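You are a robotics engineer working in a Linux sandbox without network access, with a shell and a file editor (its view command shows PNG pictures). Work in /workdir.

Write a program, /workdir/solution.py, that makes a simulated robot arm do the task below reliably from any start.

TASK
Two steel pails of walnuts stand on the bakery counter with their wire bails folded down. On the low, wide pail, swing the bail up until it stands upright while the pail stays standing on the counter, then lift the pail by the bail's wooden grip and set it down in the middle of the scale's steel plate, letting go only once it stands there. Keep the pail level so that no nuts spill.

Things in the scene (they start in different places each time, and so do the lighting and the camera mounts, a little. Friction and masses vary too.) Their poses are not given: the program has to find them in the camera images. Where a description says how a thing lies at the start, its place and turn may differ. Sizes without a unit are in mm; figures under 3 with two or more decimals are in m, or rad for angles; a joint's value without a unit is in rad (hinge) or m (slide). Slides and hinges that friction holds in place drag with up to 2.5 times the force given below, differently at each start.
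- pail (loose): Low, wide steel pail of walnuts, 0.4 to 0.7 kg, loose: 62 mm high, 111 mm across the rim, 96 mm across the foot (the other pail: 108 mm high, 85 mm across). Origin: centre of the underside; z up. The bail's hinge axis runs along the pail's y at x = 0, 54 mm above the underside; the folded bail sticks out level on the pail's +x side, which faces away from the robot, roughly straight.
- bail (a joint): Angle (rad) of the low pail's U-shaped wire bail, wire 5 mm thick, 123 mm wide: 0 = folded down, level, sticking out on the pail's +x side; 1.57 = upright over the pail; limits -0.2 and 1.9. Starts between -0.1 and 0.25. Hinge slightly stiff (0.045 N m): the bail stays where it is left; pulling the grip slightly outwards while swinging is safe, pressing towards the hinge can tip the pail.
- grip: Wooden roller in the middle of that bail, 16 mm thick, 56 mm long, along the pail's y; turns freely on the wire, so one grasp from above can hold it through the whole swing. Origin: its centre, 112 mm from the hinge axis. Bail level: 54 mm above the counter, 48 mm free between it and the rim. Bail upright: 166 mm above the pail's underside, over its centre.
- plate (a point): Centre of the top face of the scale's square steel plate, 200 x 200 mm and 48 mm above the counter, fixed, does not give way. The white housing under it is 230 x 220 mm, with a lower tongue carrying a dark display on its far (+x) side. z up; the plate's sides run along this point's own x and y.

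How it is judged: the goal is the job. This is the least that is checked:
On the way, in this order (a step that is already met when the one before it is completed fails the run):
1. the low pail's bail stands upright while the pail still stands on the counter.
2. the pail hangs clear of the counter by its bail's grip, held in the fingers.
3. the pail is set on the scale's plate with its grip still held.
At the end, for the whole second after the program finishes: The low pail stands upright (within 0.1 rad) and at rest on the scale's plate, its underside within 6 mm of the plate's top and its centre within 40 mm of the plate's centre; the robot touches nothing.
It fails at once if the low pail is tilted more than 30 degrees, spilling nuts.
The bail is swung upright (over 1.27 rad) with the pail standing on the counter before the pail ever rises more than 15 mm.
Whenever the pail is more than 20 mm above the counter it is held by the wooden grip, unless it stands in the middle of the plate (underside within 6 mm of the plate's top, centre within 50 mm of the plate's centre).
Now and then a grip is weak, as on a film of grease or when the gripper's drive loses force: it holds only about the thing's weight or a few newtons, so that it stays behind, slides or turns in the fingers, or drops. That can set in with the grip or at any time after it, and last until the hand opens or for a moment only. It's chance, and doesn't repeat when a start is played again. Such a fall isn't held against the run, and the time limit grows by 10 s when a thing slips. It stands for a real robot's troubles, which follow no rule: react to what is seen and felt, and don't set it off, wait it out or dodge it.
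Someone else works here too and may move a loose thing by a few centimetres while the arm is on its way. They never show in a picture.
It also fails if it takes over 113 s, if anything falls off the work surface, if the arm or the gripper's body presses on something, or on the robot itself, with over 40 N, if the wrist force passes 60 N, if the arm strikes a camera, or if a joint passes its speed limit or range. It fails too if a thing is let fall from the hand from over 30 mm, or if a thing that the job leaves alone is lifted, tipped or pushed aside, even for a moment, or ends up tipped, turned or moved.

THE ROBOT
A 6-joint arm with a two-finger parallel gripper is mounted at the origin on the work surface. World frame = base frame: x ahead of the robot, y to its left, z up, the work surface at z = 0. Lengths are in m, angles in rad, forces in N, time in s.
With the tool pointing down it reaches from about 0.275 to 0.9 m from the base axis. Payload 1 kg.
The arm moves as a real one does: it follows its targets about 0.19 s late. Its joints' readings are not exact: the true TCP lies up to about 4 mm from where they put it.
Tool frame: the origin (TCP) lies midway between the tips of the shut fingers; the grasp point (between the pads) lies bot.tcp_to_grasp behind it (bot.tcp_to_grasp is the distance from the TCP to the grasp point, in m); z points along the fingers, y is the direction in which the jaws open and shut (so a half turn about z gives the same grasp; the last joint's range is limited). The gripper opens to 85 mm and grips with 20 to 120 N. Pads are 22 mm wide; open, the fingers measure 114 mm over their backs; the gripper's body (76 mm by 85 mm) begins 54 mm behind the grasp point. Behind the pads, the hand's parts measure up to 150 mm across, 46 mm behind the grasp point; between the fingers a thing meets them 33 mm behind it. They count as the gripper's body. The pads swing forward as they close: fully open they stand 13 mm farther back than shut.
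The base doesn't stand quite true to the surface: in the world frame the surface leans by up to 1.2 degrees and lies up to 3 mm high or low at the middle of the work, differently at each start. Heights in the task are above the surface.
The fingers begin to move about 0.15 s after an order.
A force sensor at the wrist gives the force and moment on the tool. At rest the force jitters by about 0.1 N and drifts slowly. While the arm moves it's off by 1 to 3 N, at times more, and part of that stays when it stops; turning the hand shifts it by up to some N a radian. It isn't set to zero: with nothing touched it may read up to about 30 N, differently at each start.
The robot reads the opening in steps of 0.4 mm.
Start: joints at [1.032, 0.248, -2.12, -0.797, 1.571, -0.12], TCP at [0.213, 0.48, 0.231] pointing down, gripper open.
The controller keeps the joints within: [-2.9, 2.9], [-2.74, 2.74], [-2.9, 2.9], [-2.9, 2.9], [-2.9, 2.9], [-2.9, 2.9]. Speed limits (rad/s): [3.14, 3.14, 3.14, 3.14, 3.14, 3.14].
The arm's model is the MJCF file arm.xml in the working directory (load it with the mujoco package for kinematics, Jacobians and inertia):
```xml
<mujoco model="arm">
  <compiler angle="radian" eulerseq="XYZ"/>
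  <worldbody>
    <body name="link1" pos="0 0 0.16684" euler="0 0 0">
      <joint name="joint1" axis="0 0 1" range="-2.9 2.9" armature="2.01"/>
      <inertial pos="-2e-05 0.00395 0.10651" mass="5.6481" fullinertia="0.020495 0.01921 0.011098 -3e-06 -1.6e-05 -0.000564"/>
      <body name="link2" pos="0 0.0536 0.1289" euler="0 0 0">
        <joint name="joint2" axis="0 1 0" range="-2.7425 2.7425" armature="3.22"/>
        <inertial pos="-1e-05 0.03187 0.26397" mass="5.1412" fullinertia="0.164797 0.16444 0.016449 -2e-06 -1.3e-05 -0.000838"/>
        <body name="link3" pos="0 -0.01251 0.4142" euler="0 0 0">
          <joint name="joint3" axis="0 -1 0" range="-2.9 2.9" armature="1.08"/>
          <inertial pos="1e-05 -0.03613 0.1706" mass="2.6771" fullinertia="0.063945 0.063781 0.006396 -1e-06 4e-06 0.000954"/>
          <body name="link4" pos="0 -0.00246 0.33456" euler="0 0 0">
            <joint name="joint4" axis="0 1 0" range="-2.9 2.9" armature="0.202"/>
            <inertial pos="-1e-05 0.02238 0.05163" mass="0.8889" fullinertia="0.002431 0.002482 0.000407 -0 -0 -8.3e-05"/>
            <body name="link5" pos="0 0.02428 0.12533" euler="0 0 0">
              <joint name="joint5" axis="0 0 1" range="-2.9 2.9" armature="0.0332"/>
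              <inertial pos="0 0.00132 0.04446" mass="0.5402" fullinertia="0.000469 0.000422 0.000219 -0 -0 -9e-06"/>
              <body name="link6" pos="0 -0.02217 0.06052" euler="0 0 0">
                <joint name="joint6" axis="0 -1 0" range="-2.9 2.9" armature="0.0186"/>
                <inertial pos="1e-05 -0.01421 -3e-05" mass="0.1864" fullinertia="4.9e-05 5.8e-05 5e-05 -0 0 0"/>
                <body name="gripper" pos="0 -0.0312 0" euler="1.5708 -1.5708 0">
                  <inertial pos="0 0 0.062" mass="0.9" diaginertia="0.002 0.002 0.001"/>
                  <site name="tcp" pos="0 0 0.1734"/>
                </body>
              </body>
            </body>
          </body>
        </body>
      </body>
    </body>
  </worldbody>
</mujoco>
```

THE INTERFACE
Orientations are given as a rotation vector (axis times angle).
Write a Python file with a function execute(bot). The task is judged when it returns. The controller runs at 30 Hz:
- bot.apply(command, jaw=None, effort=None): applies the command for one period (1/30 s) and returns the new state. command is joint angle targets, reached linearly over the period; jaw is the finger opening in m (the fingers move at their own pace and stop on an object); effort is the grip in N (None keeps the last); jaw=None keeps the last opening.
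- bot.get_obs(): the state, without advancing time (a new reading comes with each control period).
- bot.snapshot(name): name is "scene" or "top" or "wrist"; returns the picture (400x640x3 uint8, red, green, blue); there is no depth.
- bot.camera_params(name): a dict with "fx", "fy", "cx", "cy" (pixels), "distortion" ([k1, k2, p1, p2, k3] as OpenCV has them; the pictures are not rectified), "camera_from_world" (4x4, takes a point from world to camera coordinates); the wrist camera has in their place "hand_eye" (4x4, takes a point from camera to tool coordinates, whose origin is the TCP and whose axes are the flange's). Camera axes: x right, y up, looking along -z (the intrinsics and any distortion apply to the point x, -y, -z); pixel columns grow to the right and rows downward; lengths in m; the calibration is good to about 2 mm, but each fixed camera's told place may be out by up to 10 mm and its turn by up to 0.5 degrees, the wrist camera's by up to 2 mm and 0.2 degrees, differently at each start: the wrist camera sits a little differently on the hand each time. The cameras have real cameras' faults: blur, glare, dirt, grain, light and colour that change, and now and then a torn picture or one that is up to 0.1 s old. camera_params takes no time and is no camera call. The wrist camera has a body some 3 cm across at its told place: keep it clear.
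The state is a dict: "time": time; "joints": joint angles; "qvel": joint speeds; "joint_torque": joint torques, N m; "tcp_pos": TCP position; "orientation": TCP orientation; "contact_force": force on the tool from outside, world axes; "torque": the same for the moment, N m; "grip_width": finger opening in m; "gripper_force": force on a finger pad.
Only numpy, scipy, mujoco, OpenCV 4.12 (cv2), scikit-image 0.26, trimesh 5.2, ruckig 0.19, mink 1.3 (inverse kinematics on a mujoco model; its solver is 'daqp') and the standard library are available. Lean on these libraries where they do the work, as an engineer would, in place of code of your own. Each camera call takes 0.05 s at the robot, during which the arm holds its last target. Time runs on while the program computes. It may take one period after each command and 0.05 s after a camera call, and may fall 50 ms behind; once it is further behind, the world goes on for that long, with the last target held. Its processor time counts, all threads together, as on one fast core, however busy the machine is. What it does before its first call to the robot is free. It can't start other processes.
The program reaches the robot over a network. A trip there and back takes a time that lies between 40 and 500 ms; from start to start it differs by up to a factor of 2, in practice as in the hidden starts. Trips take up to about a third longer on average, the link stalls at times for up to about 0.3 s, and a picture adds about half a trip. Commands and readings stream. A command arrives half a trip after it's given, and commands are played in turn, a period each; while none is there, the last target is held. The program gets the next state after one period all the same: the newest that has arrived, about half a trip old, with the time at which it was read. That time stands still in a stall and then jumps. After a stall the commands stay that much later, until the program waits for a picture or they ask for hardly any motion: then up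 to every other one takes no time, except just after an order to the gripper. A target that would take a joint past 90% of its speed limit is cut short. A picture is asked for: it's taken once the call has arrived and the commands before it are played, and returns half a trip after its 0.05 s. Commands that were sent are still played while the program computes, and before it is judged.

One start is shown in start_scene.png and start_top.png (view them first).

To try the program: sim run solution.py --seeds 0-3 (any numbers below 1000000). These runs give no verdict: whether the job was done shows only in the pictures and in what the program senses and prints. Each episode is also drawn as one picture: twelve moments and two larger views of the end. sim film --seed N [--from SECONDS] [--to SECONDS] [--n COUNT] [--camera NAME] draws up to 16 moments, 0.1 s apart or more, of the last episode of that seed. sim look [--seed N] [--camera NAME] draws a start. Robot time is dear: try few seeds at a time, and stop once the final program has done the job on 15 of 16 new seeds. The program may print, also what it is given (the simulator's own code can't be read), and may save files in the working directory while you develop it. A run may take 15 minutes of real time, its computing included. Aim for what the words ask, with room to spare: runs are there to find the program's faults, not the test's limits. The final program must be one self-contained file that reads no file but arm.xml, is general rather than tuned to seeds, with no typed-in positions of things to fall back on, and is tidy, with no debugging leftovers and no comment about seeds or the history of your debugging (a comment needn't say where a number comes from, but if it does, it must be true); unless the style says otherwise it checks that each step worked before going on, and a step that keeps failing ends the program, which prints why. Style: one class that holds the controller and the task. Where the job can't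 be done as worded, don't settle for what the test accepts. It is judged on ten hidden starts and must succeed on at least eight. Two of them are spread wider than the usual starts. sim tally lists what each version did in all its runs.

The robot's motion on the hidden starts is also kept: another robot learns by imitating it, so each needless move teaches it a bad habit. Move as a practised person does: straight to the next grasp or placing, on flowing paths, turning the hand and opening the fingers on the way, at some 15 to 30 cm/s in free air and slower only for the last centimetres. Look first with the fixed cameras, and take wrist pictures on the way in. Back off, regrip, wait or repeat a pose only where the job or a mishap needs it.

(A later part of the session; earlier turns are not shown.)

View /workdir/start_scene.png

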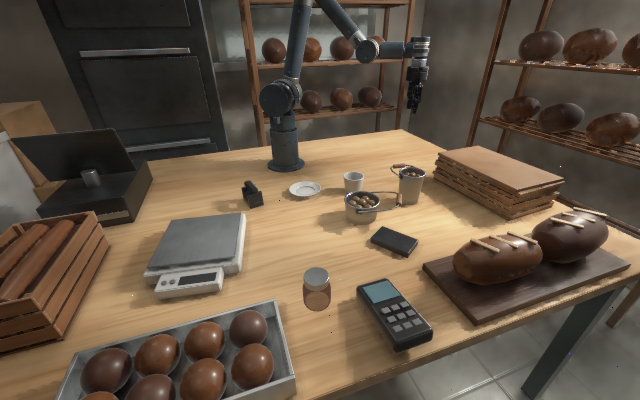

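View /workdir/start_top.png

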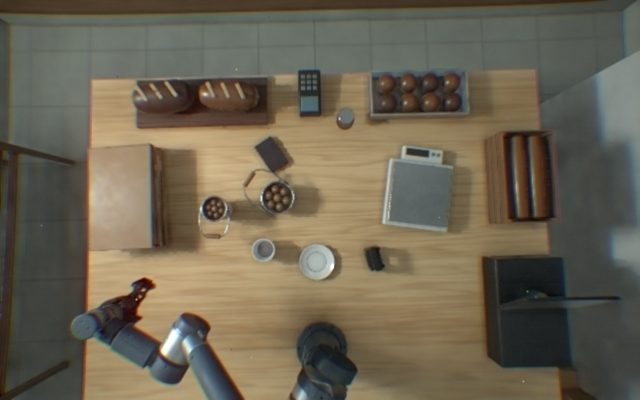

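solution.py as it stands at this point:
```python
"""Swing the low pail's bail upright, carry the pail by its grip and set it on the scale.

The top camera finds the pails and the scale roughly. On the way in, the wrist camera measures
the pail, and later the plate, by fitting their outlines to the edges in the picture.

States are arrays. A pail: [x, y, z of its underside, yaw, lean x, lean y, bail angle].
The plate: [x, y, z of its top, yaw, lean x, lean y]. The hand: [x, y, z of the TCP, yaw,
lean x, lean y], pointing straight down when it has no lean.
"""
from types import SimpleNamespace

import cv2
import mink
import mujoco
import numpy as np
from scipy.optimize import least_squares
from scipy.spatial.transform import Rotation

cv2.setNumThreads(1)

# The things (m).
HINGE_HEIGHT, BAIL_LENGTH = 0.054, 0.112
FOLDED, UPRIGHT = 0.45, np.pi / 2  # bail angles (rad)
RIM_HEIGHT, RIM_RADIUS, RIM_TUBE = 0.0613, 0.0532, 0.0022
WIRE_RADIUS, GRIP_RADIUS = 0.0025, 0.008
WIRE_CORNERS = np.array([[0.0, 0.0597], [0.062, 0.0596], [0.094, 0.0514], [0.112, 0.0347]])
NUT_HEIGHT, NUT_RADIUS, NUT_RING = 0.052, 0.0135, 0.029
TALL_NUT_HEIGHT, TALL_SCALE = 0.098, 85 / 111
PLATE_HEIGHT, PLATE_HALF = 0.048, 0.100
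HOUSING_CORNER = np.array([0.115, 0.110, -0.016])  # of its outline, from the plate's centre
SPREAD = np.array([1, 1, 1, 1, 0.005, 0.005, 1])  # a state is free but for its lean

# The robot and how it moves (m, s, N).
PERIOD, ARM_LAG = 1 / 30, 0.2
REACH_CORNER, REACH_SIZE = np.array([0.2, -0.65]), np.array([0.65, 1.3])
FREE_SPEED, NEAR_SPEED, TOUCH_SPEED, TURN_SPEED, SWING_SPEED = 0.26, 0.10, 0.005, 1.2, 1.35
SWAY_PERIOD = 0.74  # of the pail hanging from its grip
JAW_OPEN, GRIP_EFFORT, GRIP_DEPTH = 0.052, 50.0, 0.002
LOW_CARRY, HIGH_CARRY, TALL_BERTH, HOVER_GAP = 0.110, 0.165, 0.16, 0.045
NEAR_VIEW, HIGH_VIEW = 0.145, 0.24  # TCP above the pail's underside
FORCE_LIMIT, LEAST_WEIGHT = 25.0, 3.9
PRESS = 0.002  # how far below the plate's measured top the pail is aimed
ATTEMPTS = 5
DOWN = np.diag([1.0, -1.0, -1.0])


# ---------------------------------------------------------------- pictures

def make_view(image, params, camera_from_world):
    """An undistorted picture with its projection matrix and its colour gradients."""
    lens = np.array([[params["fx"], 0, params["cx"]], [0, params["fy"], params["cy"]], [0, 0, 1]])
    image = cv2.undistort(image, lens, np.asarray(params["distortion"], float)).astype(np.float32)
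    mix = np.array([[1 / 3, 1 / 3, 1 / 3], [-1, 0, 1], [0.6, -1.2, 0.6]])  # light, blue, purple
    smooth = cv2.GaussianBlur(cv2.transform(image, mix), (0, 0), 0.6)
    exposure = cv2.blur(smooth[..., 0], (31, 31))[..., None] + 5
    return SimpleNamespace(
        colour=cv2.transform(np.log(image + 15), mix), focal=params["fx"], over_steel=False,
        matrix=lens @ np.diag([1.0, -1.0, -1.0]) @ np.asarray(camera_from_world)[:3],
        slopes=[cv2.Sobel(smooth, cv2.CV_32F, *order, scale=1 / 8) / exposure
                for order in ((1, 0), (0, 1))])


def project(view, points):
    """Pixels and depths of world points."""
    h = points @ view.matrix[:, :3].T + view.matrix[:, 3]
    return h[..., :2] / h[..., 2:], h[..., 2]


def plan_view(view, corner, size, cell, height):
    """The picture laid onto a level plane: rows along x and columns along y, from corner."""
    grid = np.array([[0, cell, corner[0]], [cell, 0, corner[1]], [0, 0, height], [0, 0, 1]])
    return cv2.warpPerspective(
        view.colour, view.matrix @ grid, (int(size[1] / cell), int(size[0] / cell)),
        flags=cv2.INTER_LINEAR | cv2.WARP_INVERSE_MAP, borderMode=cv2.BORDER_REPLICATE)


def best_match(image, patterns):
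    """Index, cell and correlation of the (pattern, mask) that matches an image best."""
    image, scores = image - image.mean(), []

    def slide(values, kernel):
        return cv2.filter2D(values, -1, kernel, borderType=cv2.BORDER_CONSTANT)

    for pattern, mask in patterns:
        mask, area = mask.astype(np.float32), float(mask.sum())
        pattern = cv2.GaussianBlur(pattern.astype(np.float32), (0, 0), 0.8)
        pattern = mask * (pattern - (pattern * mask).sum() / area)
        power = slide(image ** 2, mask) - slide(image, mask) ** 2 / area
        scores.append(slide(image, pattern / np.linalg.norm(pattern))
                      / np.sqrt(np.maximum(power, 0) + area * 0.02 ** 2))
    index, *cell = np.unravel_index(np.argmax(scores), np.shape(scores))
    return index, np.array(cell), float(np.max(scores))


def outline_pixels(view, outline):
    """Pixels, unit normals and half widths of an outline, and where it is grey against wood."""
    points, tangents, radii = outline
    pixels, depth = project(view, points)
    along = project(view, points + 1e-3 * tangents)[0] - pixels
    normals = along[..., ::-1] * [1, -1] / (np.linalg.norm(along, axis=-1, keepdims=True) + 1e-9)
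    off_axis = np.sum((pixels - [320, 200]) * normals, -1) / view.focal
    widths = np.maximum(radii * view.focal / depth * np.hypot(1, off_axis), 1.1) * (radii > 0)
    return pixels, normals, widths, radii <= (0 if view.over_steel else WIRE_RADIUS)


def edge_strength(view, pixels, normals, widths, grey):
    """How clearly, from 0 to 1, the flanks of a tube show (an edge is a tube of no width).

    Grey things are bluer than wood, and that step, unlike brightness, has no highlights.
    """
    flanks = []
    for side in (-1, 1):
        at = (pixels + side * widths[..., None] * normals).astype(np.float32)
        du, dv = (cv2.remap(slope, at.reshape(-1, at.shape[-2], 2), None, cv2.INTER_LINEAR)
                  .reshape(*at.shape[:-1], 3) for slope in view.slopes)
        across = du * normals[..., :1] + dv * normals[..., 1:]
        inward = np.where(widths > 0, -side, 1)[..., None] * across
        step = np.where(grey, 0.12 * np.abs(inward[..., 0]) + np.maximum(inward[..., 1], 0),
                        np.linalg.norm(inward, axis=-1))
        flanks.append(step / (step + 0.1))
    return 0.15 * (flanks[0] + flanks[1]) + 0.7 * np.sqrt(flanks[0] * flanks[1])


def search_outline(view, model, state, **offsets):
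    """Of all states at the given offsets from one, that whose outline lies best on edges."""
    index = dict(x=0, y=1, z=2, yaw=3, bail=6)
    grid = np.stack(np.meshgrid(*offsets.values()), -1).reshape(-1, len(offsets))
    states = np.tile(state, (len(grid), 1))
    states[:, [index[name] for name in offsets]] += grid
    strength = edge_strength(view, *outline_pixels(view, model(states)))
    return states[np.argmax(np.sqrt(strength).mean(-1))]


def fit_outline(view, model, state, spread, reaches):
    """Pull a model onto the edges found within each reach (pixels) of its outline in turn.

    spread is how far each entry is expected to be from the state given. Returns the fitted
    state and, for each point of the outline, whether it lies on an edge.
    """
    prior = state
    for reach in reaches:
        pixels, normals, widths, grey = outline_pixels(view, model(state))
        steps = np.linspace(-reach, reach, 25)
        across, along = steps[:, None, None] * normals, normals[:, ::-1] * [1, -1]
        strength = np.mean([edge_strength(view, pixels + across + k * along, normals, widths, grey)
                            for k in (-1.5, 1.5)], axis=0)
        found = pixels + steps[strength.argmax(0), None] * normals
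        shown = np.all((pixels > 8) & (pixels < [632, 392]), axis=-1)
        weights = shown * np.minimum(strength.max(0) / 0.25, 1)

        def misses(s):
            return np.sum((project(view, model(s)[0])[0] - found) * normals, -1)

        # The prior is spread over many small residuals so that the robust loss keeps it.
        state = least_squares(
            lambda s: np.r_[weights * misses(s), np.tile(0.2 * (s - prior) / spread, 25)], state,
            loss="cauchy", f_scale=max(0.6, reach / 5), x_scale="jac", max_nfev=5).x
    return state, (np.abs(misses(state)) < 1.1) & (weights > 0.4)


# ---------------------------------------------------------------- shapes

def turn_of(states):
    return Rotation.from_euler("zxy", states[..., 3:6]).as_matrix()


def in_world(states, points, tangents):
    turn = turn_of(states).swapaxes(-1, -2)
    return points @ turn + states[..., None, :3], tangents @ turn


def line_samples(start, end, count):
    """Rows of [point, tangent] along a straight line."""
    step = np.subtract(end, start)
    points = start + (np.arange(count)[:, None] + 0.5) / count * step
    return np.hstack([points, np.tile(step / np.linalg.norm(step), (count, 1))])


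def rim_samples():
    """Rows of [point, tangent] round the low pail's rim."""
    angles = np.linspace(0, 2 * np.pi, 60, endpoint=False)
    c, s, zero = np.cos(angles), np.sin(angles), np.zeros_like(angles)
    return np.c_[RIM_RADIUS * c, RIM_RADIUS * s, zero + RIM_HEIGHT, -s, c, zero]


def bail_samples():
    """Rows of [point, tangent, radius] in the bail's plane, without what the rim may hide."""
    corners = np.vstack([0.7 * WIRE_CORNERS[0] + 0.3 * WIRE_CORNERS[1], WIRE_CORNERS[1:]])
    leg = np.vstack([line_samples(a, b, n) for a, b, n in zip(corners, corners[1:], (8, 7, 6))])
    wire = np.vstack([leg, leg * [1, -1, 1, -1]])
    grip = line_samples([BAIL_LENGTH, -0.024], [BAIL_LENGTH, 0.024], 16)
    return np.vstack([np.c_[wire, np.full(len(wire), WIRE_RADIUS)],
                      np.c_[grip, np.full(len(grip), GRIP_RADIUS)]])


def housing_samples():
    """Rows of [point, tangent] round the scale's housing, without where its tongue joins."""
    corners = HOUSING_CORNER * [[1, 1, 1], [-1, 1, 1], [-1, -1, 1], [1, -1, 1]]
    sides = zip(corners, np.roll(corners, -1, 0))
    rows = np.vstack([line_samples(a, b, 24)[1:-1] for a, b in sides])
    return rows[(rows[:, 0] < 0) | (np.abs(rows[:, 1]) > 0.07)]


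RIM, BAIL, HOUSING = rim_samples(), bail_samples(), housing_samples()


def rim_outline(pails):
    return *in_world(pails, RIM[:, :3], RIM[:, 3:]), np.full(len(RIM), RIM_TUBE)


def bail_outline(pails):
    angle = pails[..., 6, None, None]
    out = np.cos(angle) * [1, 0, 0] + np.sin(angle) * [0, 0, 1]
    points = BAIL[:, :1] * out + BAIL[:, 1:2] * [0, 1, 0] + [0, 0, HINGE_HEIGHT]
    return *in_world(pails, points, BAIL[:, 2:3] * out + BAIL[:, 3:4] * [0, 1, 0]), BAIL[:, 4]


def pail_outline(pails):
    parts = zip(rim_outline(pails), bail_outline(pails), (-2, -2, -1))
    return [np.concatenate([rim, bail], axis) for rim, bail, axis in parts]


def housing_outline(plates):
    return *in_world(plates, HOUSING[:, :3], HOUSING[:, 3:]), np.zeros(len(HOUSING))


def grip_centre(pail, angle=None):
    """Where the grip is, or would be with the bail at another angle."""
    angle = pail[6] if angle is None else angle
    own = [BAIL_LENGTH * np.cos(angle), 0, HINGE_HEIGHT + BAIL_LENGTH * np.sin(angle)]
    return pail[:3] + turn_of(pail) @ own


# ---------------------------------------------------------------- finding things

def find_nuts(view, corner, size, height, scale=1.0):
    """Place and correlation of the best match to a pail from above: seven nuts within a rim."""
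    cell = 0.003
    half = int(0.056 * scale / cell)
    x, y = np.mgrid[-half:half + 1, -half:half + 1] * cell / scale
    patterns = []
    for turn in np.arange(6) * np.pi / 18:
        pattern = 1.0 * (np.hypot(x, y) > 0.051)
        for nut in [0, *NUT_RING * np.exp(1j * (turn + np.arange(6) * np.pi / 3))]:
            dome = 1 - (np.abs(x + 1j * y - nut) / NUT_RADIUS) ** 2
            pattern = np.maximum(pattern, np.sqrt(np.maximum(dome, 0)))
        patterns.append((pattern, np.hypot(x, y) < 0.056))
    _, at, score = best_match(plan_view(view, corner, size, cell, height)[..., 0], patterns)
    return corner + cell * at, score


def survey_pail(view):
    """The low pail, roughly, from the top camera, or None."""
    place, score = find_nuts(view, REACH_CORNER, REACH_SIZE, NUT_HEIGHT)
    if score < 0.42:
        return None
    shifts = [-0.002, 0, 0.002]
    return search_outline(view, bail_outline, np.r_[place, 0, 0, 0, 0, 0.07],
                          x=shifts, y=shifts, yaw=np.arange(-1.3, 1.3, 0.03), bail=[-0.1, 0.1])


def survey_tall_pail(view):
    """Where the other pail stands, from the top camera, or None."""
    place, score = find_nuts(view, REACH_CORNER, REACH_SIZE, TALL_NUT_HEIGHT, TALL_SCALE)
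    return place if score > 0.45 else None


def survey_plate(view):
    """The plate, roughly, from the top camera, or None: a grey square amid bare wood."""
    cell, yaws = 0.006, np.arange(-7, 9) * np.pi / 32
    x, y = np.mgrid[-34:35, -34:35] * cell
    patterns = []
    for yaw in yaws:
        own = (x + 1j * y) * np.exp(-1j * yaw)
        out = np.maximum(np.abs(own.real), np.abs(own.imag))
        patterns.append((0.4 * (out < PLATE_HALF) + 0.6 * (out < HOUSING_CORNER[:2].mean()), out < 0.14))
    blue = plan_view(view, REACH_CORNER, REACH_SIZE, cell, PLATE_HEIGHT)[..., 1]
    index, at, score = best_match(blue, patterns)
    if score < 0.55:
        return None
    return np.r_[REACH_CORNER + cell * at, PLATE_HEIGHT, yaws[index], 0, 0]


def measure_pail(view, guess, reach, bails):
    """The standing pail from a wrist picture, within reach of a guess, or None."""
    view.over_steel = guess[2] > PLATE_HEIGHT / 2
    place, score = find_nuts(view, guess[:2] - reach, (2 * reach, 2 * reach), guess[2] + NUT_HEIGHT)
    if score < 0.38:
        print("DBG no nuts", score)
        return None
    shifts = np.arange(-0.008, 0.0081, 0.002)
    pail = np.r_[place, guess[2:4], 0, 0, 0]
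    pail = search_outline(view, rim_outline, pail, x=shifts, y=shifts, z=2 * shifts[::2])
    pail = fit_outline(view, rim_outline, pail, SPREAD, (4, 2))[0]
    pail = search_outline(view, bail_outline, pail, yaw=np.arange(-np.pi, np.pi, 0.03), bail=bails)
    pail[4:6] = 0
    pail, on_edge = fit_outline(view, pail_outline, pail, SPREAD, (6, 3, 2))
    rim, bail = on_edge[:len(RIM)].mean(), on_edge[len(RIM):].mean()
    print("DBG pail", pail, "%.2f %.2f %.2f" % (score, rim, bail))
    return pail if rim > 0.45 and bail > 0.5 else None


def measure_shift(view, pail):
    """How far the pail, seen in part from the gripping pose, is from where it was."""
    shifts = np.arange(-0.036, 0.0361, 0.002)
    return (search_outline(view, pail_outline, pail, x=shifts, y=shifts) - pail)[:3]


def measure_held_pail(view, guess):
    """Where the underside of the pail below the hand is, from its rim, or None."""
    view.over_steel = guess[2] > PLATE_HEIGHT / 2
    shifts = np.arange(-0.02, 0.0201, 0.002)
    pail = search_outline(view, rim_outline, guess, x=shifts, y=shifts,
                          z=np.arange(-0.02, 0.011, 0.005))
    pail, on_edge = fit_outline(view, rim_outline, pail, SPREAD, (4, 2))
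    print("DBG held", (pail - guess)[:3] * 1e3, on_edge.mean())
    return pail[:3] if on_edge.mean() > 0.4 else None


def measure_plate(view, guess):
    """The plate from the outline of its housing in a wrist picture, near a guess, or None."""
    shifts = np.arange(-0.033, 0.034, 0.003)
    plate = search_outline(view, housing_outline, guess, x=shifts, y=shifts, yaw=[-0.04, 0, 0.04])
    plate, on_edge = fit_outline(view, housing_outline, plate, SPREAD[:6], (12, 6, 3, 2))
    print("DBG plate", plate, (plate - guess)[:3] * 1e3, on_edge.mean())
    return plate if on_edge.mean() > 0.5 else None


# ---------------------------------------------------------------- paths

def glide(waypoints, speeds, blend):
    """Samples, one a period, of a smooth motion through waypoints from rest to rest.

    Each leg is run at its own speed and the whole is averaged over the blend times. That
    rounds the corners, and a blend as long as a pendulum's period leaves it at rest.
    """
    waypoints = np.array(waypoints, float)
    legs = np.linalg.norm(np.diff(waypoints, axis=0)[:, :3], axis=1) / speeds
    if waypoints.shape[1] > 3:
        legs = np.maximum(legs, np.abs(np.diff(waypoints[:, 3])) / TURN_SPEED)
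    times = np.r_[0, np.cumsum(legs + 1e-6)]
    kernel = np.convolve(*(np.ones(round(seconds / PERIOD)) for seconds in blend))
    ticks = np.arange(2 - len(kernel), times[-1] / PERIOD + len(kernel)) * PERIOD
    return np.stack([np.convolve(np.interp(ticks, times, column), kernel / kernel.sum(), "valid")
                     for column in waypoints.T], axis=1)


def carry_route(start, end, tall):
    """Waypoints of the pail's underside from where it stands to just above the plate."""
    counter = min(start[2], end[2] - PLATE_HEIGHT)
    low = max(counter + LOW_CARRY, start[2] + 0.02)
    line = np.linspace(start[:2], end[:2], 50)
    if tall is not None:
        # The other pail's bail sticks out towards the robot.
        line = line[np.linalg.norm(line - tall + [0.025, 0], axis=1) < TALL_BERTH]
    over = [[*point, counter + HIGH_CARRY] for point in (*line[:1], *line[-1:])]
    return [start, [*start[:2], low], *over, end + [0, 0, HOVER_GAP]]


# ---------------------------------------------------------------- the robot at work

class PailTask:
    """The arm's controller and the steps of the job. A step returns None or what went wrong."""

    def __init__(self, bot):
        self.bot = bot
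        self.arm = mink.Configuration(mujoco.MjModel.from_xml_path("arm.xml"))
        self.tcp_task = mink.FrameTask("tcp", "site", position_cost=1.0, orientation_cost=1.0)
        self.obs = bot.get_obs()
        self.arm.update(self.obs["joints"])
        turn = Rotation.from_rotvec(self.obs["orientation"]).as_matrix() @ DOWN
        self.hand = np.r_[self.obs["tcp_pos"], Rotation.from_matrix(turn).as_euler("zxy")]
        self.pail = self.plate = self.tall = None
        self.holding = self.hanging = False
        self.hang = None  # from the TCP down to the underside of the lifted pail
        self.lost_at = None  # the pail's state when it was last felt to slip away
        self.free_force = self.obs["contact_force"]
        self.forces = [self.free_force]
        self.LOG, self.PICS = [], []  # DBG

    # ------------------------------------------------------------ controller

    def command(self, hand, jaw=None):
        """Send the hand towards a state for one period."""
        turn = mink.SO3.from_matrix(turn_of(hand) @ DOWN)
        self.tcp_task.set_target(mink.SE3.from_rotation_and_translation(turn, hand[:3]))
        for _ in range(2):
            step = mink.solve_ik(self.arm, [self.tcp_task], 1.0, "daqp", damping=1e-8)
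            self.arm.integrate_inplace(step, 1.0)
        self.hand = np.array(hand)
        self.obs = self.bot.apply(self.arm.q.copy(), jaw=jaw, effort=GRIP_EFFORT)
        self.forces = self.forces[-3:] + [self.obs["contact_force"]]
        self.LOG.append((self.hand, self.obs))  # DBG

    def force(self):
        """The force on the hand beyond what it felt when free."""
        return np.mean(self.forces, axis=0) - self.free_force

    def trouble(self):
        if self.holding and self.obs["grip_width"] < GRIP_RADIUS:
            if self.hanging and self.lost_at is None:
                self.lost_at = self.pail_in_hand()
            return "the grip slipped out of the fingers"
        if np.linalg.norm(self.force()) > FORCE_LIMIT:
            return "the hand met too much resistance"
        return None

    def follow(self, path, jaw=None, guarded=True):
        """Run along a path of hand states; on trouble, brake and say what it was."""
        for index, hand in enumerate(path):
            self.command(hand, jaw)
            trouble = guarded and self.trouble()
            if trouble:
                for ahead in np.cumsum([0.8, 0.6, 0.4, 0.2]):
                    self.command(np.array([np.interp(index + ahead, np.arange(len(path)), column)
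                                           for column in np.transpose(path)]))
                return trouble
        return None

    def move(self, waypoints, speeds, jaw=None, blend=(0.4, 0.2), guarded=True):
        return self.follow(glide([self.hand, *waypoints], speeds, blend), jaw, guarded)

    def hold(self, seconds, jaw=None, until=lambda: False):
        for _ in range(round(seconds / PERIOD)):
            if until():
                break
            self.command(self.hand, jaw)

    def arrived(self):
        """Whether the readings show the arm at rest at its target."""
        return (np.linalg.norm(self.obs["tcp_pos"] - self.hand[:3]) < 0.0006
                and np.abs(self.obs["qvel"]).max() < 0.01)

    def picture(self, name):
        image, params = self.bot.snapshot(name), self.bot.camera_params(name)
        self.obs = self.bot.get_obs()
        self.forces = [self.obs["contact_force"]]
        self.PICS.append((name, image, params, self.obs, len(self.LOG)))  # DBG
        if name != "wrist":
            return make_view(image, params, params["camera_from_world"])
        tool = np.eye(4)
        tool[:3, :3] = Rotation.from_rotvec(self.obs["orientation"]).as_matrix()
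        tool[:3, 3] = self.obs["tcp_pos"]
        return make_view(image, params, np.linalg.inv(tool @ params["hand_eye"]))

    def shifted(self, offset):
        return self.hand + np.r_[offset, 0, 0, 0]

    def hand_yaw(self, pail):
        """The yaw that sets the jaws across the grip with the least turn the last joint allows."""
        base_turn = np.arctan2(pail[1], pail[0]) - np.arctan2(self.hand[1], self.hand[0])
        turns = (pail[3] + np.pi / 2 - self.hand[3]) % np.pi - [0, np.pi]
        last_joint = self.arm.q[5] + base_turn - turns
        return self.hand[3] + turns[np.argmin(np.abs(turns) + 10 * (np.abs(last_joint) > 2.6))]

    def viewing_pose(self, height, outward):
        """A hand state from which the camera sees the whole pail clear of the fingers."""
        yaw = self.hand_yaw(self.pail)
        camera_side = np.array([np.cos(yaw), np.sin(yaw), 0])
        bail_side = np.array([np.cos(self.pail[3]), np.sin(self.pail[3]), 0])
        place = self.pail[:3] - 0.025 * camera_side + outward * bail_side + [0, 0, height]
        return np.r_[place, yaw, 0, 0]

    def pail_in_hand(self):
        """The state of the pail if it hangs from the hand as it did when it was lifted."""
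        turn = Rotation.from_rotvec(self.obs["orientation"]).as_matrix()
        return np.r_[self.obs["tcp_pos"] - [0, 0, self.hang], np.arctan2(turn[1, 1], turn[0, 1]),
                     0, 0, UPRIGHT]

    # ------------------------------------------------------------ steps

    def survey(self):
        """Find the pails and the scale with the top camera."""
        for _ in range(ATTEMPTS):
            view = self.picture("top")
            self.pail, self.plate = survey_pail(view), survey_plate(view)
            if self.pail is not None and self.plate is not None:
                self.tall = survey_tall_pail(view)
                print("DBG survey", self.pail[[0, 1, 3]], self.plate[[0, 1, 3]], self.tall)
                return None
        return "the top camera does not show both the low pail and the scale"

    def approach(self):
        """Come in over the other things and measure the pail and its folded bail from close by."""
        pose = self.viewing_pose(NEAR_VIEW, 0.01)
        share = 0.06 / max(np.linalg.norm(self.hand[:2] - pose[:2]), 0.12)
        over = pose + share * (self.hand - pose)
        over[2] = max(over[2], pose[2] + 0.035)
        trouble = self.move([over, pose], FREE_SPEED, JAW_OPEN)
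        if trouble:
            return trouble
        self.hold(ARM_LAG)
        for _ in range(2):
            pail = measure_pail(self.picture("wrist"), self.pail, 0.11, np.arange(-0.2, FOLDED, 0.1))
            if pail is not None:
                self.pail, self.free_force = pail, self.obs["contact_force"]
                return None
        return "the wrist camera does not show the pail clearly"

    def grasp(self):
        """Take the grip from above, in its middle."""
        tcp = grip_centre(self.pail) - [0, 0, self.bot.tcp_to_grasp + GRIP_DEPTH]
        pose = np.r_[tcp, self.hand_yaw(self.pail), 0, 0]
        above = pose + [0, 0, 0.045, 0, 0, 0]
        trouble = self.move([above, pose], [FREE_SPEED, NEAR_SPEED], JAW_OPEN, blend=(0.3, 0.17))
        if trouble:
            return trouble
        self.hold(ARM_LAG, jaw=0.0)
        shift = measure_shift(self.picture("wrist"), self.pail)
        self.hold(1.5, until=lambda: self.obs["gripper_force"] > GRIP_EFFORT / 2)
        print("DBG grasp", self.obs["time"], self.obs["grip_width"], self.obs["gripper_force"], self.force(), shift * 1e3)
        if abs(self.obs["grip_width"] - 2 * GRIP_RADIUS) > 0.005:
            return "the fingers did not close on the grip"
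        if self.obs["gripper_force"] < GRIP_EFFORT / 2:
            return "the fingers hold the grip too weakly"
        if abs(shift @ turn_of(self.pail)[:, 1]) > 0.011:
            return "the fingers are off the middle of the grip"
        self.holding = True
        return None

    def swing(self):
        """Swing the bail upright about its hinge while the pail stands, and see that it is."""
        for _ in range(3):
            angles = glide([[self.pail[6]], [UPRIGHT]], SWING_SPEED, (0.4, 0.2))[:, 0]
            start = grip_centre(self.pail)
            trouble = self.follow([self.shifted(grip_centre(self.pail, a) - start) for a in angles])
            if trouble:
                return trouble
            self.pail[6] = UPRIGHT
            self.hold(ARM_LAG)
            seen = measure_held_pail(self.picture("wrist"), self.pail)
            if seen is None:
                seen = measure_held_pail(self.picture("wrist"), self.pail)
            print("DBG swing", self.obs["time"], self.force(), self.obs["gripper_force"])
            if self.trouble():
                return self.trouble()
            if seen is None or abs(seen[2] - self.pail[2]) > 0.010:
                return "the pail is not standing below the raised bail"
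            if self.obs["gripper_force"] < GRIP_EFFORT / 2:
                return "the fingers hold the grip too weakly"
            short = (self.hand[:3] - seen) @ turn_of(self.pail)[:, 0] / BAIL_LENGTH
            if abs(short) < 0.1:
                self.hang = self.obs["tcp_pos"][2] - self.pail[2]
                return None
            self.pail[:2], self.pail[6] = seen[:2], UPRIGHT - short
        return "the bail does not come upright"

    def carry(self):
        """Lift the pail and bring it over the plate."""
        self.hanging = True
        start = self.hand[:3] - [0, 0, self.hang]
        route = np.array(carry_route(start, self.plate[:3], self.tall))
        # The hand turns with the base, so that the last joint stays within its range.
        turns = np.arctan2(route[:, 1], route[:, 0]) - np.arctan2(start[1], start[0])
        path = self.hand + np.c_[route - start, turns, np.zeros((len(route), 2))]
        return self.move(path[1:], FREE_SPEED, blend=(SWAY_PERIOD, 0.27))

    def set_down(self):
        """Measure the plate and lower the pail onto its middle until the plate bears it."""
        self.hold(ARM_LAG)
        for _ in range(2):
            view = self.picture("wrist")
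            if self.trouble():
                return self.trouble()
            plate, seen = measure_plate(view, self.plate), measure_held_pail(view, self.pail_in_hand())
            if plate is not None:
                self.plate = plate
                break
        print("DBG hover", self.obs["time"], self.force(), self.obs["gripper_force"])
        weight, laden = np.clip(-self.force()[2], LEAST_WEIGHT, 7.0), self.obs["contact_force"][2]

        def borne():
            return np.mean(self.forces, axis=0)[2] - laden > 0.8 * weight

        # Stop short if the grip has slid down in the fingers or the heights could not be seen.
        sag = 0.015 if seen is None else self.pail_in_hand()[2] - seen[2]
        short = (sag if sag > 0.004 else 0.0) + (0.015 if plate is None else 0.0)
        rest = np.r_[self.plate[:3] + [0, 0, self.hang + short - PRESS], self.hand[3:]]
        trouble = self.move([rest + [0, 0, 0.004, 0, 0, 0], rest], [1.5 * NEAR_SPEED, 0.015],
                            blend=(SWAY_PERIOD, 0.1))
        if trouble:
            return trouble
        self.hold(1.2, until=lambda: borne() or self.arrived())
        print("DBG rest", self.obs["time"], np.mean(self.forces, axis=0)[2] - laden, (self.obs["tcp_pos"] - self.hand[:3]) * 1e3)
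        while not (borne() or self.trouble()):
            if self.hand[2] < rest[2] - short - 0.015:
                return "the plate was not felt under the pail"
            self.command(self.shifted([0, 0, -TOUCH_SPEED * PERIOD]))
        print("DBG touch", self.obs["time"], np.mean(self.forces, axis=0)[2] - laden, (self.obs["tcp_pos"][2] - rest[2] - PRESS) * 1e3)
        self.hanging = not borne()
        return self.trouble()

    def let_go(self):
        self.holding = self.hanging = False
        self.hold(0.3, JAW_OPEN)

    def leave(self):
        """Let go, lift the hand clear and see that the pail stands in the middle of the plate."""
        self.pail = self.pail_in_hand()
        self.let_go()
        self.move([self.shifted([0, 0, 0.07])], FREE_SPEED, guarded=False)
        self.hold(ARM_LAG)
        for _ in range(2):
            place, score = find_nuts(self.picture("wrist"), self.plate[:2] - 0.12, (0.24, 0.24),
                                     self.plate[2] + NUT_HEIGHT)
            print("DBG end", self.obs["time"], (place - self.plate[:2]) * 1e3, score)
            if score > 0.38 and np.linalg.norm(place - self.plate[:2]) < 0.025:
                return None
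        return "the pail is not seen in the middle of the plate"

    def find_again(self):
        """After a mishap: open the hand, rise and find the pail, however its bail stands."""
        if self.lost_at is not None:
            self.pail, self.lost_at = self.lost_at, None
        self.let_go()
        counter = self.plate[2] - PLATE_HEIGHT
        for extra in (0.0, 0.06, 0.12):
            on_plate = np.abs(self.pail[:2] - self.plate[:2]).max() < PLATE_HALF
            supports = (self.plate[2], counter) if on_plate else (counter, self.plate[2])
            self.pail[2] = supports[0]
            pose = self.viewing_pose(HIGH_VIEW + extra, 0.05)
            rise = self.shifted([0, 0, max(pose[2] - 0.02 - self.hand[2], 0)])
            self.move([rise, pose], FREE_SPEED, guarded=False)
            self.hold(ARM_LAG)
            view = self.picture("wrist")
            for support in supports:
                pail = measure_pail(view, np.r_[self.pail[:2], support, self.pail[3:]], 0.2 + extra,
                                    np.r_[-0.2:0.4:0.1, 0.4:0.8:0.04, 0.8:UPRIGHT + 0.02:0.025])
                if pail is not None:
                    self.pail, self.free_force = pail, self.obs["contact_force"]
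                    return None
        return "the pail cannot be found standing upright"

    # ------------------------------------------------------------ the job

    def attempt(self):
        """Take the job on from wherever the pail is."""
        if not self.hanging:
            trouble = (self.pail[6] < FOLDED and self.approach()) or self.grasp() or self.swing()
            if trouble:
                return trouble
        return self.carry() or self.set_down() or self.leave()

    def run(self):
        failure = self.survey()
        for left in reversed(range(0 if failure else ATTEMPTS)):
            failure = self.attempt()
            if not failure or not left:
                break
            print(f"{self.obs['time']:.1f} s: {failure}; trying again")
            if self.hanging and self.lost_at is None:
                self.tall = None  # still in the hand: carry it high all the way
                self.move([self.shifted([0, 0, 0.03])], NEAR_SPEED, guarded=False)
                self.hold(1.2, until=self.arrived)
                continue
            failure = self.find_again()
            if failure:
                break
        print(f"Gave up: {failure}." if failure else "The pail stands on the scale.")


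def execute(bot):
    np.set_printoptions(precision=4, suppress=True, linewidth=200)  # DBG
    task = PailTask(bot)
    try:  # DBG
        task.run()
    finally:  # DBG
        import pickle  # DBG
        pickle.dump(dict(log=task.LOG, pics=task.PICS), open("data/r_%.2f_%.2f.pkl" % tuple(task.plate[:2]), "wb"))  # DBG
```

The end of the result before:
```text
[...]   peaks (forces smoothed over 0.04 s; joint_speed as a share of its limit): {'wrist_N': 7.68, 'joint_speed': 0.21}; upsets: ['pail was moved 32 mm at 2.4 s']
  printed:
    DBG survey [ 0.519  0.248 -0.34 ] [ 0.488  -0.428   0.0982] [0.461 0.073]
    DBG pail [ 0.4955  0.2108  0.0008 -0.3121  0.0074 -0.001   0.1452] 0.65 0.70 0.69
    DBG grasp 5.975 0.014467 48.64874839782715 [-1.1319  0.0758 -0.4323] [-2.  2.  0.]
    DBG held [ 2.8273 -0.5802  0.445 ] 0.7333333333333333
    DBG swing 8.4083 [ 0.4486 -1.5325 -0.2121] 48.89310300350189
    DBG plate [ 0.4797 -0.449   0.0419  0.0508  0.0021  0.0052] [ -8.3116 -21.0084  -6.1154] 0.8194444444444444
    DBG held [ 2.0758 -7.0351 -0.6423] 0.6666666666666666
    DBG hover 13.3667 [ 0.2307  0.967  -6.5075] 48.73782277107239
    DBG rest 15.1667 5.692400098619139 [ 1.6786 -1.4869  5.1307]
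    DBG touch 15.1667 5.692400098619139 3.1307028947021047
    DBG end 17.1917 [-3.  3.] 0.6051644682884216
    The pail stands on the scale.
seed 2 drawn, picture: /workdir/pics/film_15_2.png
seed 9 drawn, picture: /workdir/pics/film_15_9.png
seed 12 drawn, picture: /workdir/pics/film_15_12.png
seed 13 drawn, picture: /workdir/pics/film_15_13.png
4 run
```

```bash
cd /workdir; python - <<'E'
s=open('solution.py').read()
s=s.replace("-0.016])","-0.017])")
s=s.replace("PRESS = 0.002  # how far below the plate's measured top the pail is aimed","SWING_PRESS, PLATE_PRESS = 0.001, 0.0015  # aimed this much low, so that the pail stands firmly").replace("short - PRESS","short - PLATE_PRESS").replace("rest[2] - PRESS","rest[2] - PLATE_PRESS")
s=s.replace('''            start = grip_centre(self.pail)
            trouble = self.follow([self.shifted(grip_centre(self.pail, a) - start) for a in angles])
''','''            arc = np.array([grip_centre(self.pail, angle) for angle in angles])
            arc[:, 2] -= SWING_PRESS * np.sin(angles) ** 4
            trouble = self.follow([self.shifted(point - arc[0]) for point in arc])
''')
s=s.replace('''            self.pail[6] = UPRIGHT
            self.hold''','''            self.pail[:2], self.pail[6] = self.hand[:2], UPRIGHT
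            self.hold''')
s=s.replace("abs(seen[2] - self.pail[2]) > 0.010","abs(seen[2] - self.pail[2]) > 0.008")
s=s.replace('''            return np.mean(self.forces, axis=0)[2] - laden > 0.8 * weight
''','''            relief = np.mean(self.forces, axis=0)[2] - laden
            return relief > 0.85 * weight and np.abs(self.obs["qvel"]).max() < 0.025
''').replace("self.hold(0.3, JAW_OPEN)","self.hold(0.23, JAW_OPEN)")
open('solution.py','w').write(s)
E
cat > dev/fault_tail.py <<'E'

_Base = PailTask
class PailTask(_Base):
    fired = False; n = 0; mode = None
    def survey(self):
        r = super().survey(); self.mode = MODES[int(np.argmin([abs(self.pail[1] - y) for y in YS]))]; print("FAULT", self.mode); return r
    def command(self, hand, jaw=None):
        if not self.fired and self.holding:
            z = hand[2] - self.pail[2]
            if (self.mode == 'lift' and self.hanging and z > self.hang + 0.002) or (self.mode == 'swing' and z > 0.115) or (self.mode == 'plate' and self.hanging and np.linalg.norm(hand[:2]-self.plate[:2])<.01 and hand[2] < self.plate[2] + self.hang + 0.008):
                self.fired = True; self.n = 16; jaw = 0.05 if self.mode=='swing' else 0.024
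        elif self.n:
            self.n -= 1
            if not self.n and self.holding and self.mode != 'plate': jaw = 0.0
        super().command(hand, jaw)
    def grasp(self):
        if self.mode == 'moved' and not self.fired:
            self.fired = True; self.pail[:3] += 0.022 * turn_of(self.pail)[:, 1]
        return super().grasp()
    def leave(self):
        if self.mode == 'plate2' and not self.fired:
            self.fired = True; super().leave(); return "forced regrasp"
        return super().leave()
E
(cat solution.py; echo "YS=[-0.088,0.221,0.345,0.11]; MODES=['lift','swing','moved','plate2']"; cat dev/fault_tail.py) > dev/fault.py; mv data/r_* old/; sim run dev/fault.py --seeds 3,4,5,7
```

```text
seed 3: ran (29.39 s, 0.94 s of it while the program computed)
  peaks (forces smoothed over 0.04 s; joint_speed as a share of its limit): {'wrist_N': 8.26, 'joint_speed': 0.29}; upsets: ['pail was moved 25 mm at 3.6 s']
  printed:
    DBG survey [ 0.484 -0.085  0.2  ] [ 0.488  -0.296  -0.0982] [0.449 0.277]
    FAULT lift
    DBG pail [ 0.4696 -0.0574 -0.0052  0.2379  0.002   0.0005  0.117 ] 0.82 0.83 0.74
    DBG grasp 7.7667 0.014467 48.70870292186737 [-0.0508  0.0178 -0.1677] [-2.  2.  0.]
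    DBG held [0.7178 2.9027 2.1729] 0.7
    DBG swing 10.625 [0.4612 1.7186 0.9729] 49.020625948905945
    12.5 s: the grip slipped out of the fingers; trying again
    DBG pail [ 0.4714 -0.0519 -0.0057 -2.9004 -0.0015 -0.0001  1.5545] 0.69 0.88 0.84
    DBG grasp 17.5417 0.014467 48.65236222743988 [-0.3614  0.0672  1.3254] [ 0. -4.  0.]
    DBG held [-0.4553 -3.9877  3.0765] 0.7
    DBG swing 19.2 [-0.2263 -0.0108  8.0829] 49.30221676826477
    DBG plate [ 0.4906 -0.2975  0.0419 -0.0363 -0.0001 -0.001 ] [ 2.6094 -1.507  -6.1063] 0.8194444444444444
    DBG held [ 5.7967 -6.0186  1.8662] 0.6166666666666667
    DBG hover 22.6333 [ 0.5678  0.1333 -5.6723] 48.734142780303955
    DBG rest 25.4417 4.055752412396374 [ 0.1858 -0.7827  0.7548]
    DBG touch 25.6167 4.916618407016452 -0.7607473805005247
    DBG end 27.75 [ 0. -6.] 0.6268117427825928
    The pail stands on the scale.
seed 4: ran (19.66 s, 0.62 s of it while the program computed)
  peaks (forces smoothed over 0.04 s; joint_speed as a share of its limit): {'wrist_N': 8.83, 'joint_speed': 0.18}
  printed:
    DBG survey [ 0.496  0.226 -0.52 ] [ 0.56   -0.368  -0.0982] [ 0.491 -0.041]
    FAULT swing
    DBG pail [ 0.4992  0.2208 -0.0017 -0.4518  0.0038 -0.0002  0.164 ] 0.75 0.70 0.88
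    DBG grasp 5.85 0.014467 48.677884340286255 [-0.9015 -0.086  -0.4601] [-2.  2.  0.]
    DBG held [ 2.0974 -0.5511  1.7571] 0.6666666666666666
    DBG swing 8.3667 [ 1.1334  0.382  -1.424 ] 48.60340476036072
    DBG plate [ 0.5687 -0.3804  0.0472 -0.0341  0.0002  0.0054] [  8.6692 -12.4497  -0.7849] 0.7638888888888888
    DBG held [-3.7034 -2.1292 -4.3836] 0.6833333333333333
    DBG hover 12.875 [-0.2059  0.8066 -6.5194] 48.69598388671875
    DBG rest 14.8 -0.026062172914464554 [ 0.2318 -0.1208  0.5349]
    DBG touch 16.3167 6.0370126841713 -4.282223752961832
    DBG end 18.2 [ 0. -6.] 0.6032739877700806
    The pail stands on the scale.
seed 5: ran (39.82 s, 2.39 s of it while the program computed)
  peaks (forces smoothed over 0.04 s; joint_speed as a share of its limit): {'wrist_N': 7.64, 'joint_speed': 0.27}
  printed:
    DBG survey [ 0.411  0.327 -0.04 ] [ 0.566 -0.224  0.   ] [0.434 0.055]
    FAULT moved
    DBG pail [ 0.411   0.3202  0.0024 -0.0218  0.      0.      0.1   ] 0.71 0.65 0.00
    DBG pail [ 0.4089  0.3203  0.0019 -0.0211  0.      0.      0.1   ] 0.70 0.68 0.05
    3.8 s: the wrist camera does not show the pail clearly; trying again
    DBG pail [ 0.4092  0.3199  0.0006 -0.0265  0.0024 -0.0012  0.0619] 0.73 0.82 1.00
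    DBG pail [ 0.4073  0.321   0.0015 -0.0018  0.      0.      0.1   ] 0.72 0.78 0.16
    DBG pail [ 0.4085  0.3203  0.0025 -0.0193  0.      0.      0.1   ] 0.70 0.82 0.00
    8.8 s: the wrist camera does not show the pail clearly; trying again
    DBG pail [ 0.4109  0.3194  0.0024 -0.0313  0.0023 -0.0007  0.0545] 0.72 0.85 1.00
    DBG pail [ 0.4077  0.3211  0.0001 -0.0281  0.0039 -0.0007  0.0692] 0.75 0.83 0.98
    DBG grasp 15.175 0.014467 48.61225426197052 [-0.5153  0.0401 -0.3435] [  0. -24.   0.]
    15.2 s: the fingers are off the middle of the grip; trying again
    DBG pail [ 0.4079  0.3198 -0.0004 -0.0306  0.0036 -0.0011  0.0588] 0.69 0.83 1.00
    DBG pail [ 0.4092  0.3202  0.0014 -0.0234  0.      0.      0.1   ] 0.68 0.82 0.03
    DBG pail [ 0.4099  0.3202  0.0027 -0.0203  0.      0.      0.1   ] 0.68 0.88 0.02
    20.5 s: the wrist camera does not show the pail clearly; trying again
    DBG pail [ 0.4116  0.3204  0.0021 -0.0329  0.0021 -0.001   0.0501] 0.69 0.87 1.00
    DBG pail [ 0.4092  0.321   0.001  -0.0334  0.0044 -0.0004  0.061 ] 0.73 0.75 0.93
    DBG grasp 26.8667 0.014467 48.62649142742157 [-0.9859  0.6781 -0.5624] [0. 0. 0.]
    DBG held [1.3979 2.7839 2.1355] 0.5666666666666667
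    DBG swing 29.4667 [ 0.4997 -2.8688  5.1544] 49.26054239273071
    DBG plate [ 0.573  -0.2301  0.0394 -0.0013 -0.0025 -0.0006] [ 6.9921 -6.1061 -8.6326] 0.6944444444444444
    DBG held [1.475  2.3091 3.2353] 0.65
    DBG hover 33.9417 [ 0.7572  0.2669 -5.887 ] 48.70575964450836
    DBG rest 36.3 5.055147170073767 [ 1.0699 -0.2265  1.3753]
    DBG touch 36.3 5.055147170073767 -0.12470369782124771
    DBG end 38.2833 [ 0. -0.] 0.5906969904899597
    The pail stands on the scale.
seed 7: ran (51.83 s, 2.1 s of it while the program computed)
  peaks (forces smoothed over 0.04 s; joint_speed as a share of its limit): {'wrist_N': 9.93, 'joint_speed': 0.26}
  printed:
    DBG survey [ 0.448  0.11  -0.04 ] [ 0.494  -0.254  -0.0982] [0.503 0.328]
    FAULT plate2
    DBG pail [ 0.4469  0.1102 -0.0014 -0.0493  0.0062  0.0002  0.0804] 0.75 0.75 0.86
    DBG grasp 6.775 0.014467 48.633517026901245 [ 0.3579 -0.216  -0.4874] [0. 0. 0.]
    DBG held [-22.7958 -15.0912 -22.0154] 0.38333333333333336
    DBG held [-22.456   -9.8638 -15.2273] 0.4166666666666667
    DBG swing 10.525 [ 0.664  -0.0252 -1.6427] 48.680800795555115
    10.5 s: the pail is not standing below the raised bail; trying again
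    DBG pail [ 0.4198  0.1109 -0.0014 -0.0529  0.0039  0.0004  1.281 ] 0.65 0.90 0.79
    DBG grasp 15.3833 0.014467 48.62386465072632 [ 0.2382 -0.2641 -0.0402] [-2.  2.  0.]
    DBG held [-21.7321 -10.9972 -19.427 ] 0.35
    DBG held [-23.2047  -5.7026 -11.9013] 0.26666666666666666
    DBG swing 18.2 [ 0.2048 -0.2184 -3.1145] 48.65872263908386
    18.2 s: the pail is not standing below the raised bail; trying again
    DBG pail [ 0.3953  0.1137 -0.0012 -0.0497  0.0035  0.      1.3003] 0.66 0.93 0.78
    DBG grasp 23.0583 0.014467 48.61350953578949 [ 0.025  -0.201   1.2454] [0. 0. 0.]
    DBG held [-20.5272   2.141    3.0442] 0.6666666666666666
    DBG swing 24.9333 [ 0.7705 -0.5444 -2.3054] 48.64814758300781
    DBG held [-6.7397  1.7113  4.2345] 0.6833333333333333
    DBG swing 26.6833 [ 0.7791 -0.3916 -2.6746] 48.70015740394592
    DBG plate [ 0.4958 -0.2596  0.0434 -0.1235 -0.     -0.0003] [ 1.8163 -5.6093 -4.5863] 0.7222222222222222
    DBG held [0.4639 1.5402 3.3488] 0.6833333333333333
    DBG hover 30.625 [ 0.2551 -0.2545 -4.2768] 48.690975308418274
    DBG rest 32.7667 0.8565189414958718 [ 0.1066 -0.0764  0.5759]
    DBG touch 34.0917 3.901976045856736 -3.470254056552129
    DBG end 36.0833 [-9.  9.] 0.6492635607719421
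    36.1 s: forced regrasp; trying again
    DBG pail [ 0.4887 -0.2516  0.0418 -0.8218 -0.0005  0.0017  1.4267] 0.69 0.82 0.81
    DBG grasp 40.5917 0.014467 48.71839463710785 [-0.0871 -0.0415  0.4848] [0. 2. 0.]
    DBG held [-5.345   5.8685  0.838 ] 0.5666666666666667
    DBG swing 42.4667 [ 1.0149 -1.642   6.2538] 49.22217071056366
    DBG plate [ 0.496  -0.2591  0.0436 -0.122   0.0007 -0.0011] [0.1883 0.4762 0.2107] 0.6666666666666666
    DBG held [ 2.0024 -0.6463  0.9001] 0.6333333333333333
    DBG hover 44.825 [ 0.3257 -0.2713 -4.4913] 48.73370110988617
    DBG rest 47.1167 0.753017689015758 [-0.2569 -0.4596  0.1041]
    DBG touch 48.075 4.031276135146244 -1.669666905507626
    DBG end 50.175 [-6.  6.] 0.6318191289901733
    The pail stands on the scale.
seed 3 drawn, picture: /workdir/pics/film_19_3.png
seed 4 drawn, picture: /workdir/pics/film_19_4.png
seed 5 drawn, picture: /workdir/pics/film_19_5.png
seed 7 drawn, picture: /workdir/pics/film_19_7.png
4 run
```

```bash
cd /workdir; sim film --seed 7 --from 7 --to 10.5 --n 12 --camera scene; python - <<'E'
import pickle,numpy as np,cv2
np.set_printoptions(precision=4,suppress=True,linewidth=200)
D=pickle.load(open('data/r_0.50_-0.26.pkl','rb')); P=D['pics']
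a,b=P[2][4],P[3][4]
for h,o in D['log'][a:b+1:2]: print(round(o['time'],2),h[:3],o['tcp_pos'],o['contact_force']-P[1][3]['contact_force'], round(np.hypot(o['tcp_pos'][0]-.4469,o['tcp_pos'][2]+.0207-.0526),4))
print(P[3][3]['tcp_pos'])
cv2.imwrite('pics/m0.png',np.vstack([np.hstack([P[i][1][...,::-1] for i in r]) for r in ((1,2,3),(5,6,7))]))
E
```

View /workdir/pics/m0.png

```text
picture: /workdir/pics/part_0_7.png
6.88 [0.5584 0.1043 0.0409] [0.5585 0.1043 0.0411] [-0.0651 -0.2385  0.4858] 0.112
6.99 [0.5583 0.1043 0.0415] [0.5585 0.1043 0.0411] [-0.1551 -0.2693  0.7369] 0.112
7.06 [0.5581 0.1043 0.0432] [0.5585 0.1043 0.0411] [-0.0906 -0.1793  0.8271] 0.112
7.12 [0.5578 0.1043 0.0466] [0.5585 0.1043 0.041 ] [ 0.0626 -0.1923  0.7555] 0.112
7.17 [0.557  0.1043 0.0515] [0.5585 0.1043 0.041 ] [ 0.0281 -0.1449  0.7167] 0.112
7.23 [0.5556 0.1043 0.0581] [0.5585 0.1043 0.041 ] [-0.0366 -0.097   0.7536] 0.112
7.3 [0.5533 0.1044 0.0661] [0.5585 0.1043 0.041 ] [ 0.1723 -0.1172  0.7677] 0.112
7.39 [0.5501 0.1045 0.075 ] [0.5585 0.1043 0.041 ] [ 0.2332 -0.1356  0.7411] 0.112
7.46 [0.5458 0.1046 0.084 ] [0.5585 0.1043 0.041 ] [ 0.1531 -0.0431  0.7365] 0.112
7.53 [0.5407 0.1048 0.0927] [0.5585 0.1043 0.041 ] [ 0.2059 -0.0314  0.7875] 0.112
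7.57 [0.5349 0.1051 0.1008] [0.5585 0.1043 0.041 ] [ 0.1453 -0.1905  0.7948] 0.112
7.57 [0.5283 0.1053 0.1084] [0.5585 0.1043 0.041 ] [ 0.1453 -0.1905  0.7948] 0.112
7.62 [0.5211 0.1057 0.1153] [0.5585 0.1043 0.041 ] [ 0.0888 -0.1048  0.6854] 0.112
7.68 [0.5133 0.106  0.1215] [0.5584 0.1043 0.0412] [ 0.8229  0.1731 -1.7939] 0.1119
7.75 [0.5049 0.1064 0.127 ] [0.5583 0.1043 0.0436] [-0.1495  0.1339 -2.0496] 0.112
7.86 [0.4961 0.1068 0.1318] [0.5574 0.1042 0.0518] [ 0.7318  0.165  -1.5012] 0.1123
7.92 [0.4869 0.1072 0.1357] [0.5561 0.1042 0.0588] [-0.0833 -0.0714 -1.4918] 0.1124
7.99 [0.4775 0.1077 0.1387] [0.5544 0.1044 0.0656] [ 0.6607 -0.4204 -0.58  ] 0.1126
8.12 [0.4688 0.1081 0.1407] [0.5483 0.1046 0.0803] [ 0.611   0.1277 -1.2149] 0.1124
8.19 [0.4613 0.1084 0.1419] [0.5441 0.1047 0.0887] [ 0.0563 -0.2481 -1.2451] 0.1126
8.22 [0.4553 0.1087 0.1425] [0.5425 0.1048 0.0916] [-0.4058 -0.2896 -0.8737] 0.1127
8.25 [0.451  0.1089 0.1428] [0.5407 0.1051 0.0948] [-0.7162 -0.5414 -0.8237] 0.1129
8.32 [0.4484 0.1091 0.1428] [0.5379 0.1051 0.0989] [ 1.1242 -0.0907 -1.4028] 0.113
8.38 [0.4472 0.1091 0.1428] [0.5335 0.1051 0.1033] [ 1.1644  0.0033 -1.7879] 0.1123
8.47 [0.4469 0.1091 0.1429] [0.5255 0.1054 0.1112] [ 0.6057  0.3039 -1.375 ] 0.1117
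8.54 [0.4469 0.1091 0.1429] [0.5188 0.1057 0.1176] [ 0.4189  0.1489 -1.0596] 0.1119
8.61 [0.4469 0.1091 0.1429] [0.5113 0.1061 0.1236] [ 0.9191 -0.1553 -0.6708] 0.112
8.72 [0.4469 0.1091 0.1429] [0.4976 0.1068 0.1318] [ 1.0533 -0.3257 -1.3741] 0.112
10.6 [0.4469 0.1091 0.1429] [0.4469 0.1091 0.1428] [ 0.6858  0.002  -1.6185] 0.1109
[0.4471 0.1091 0.1428]
```

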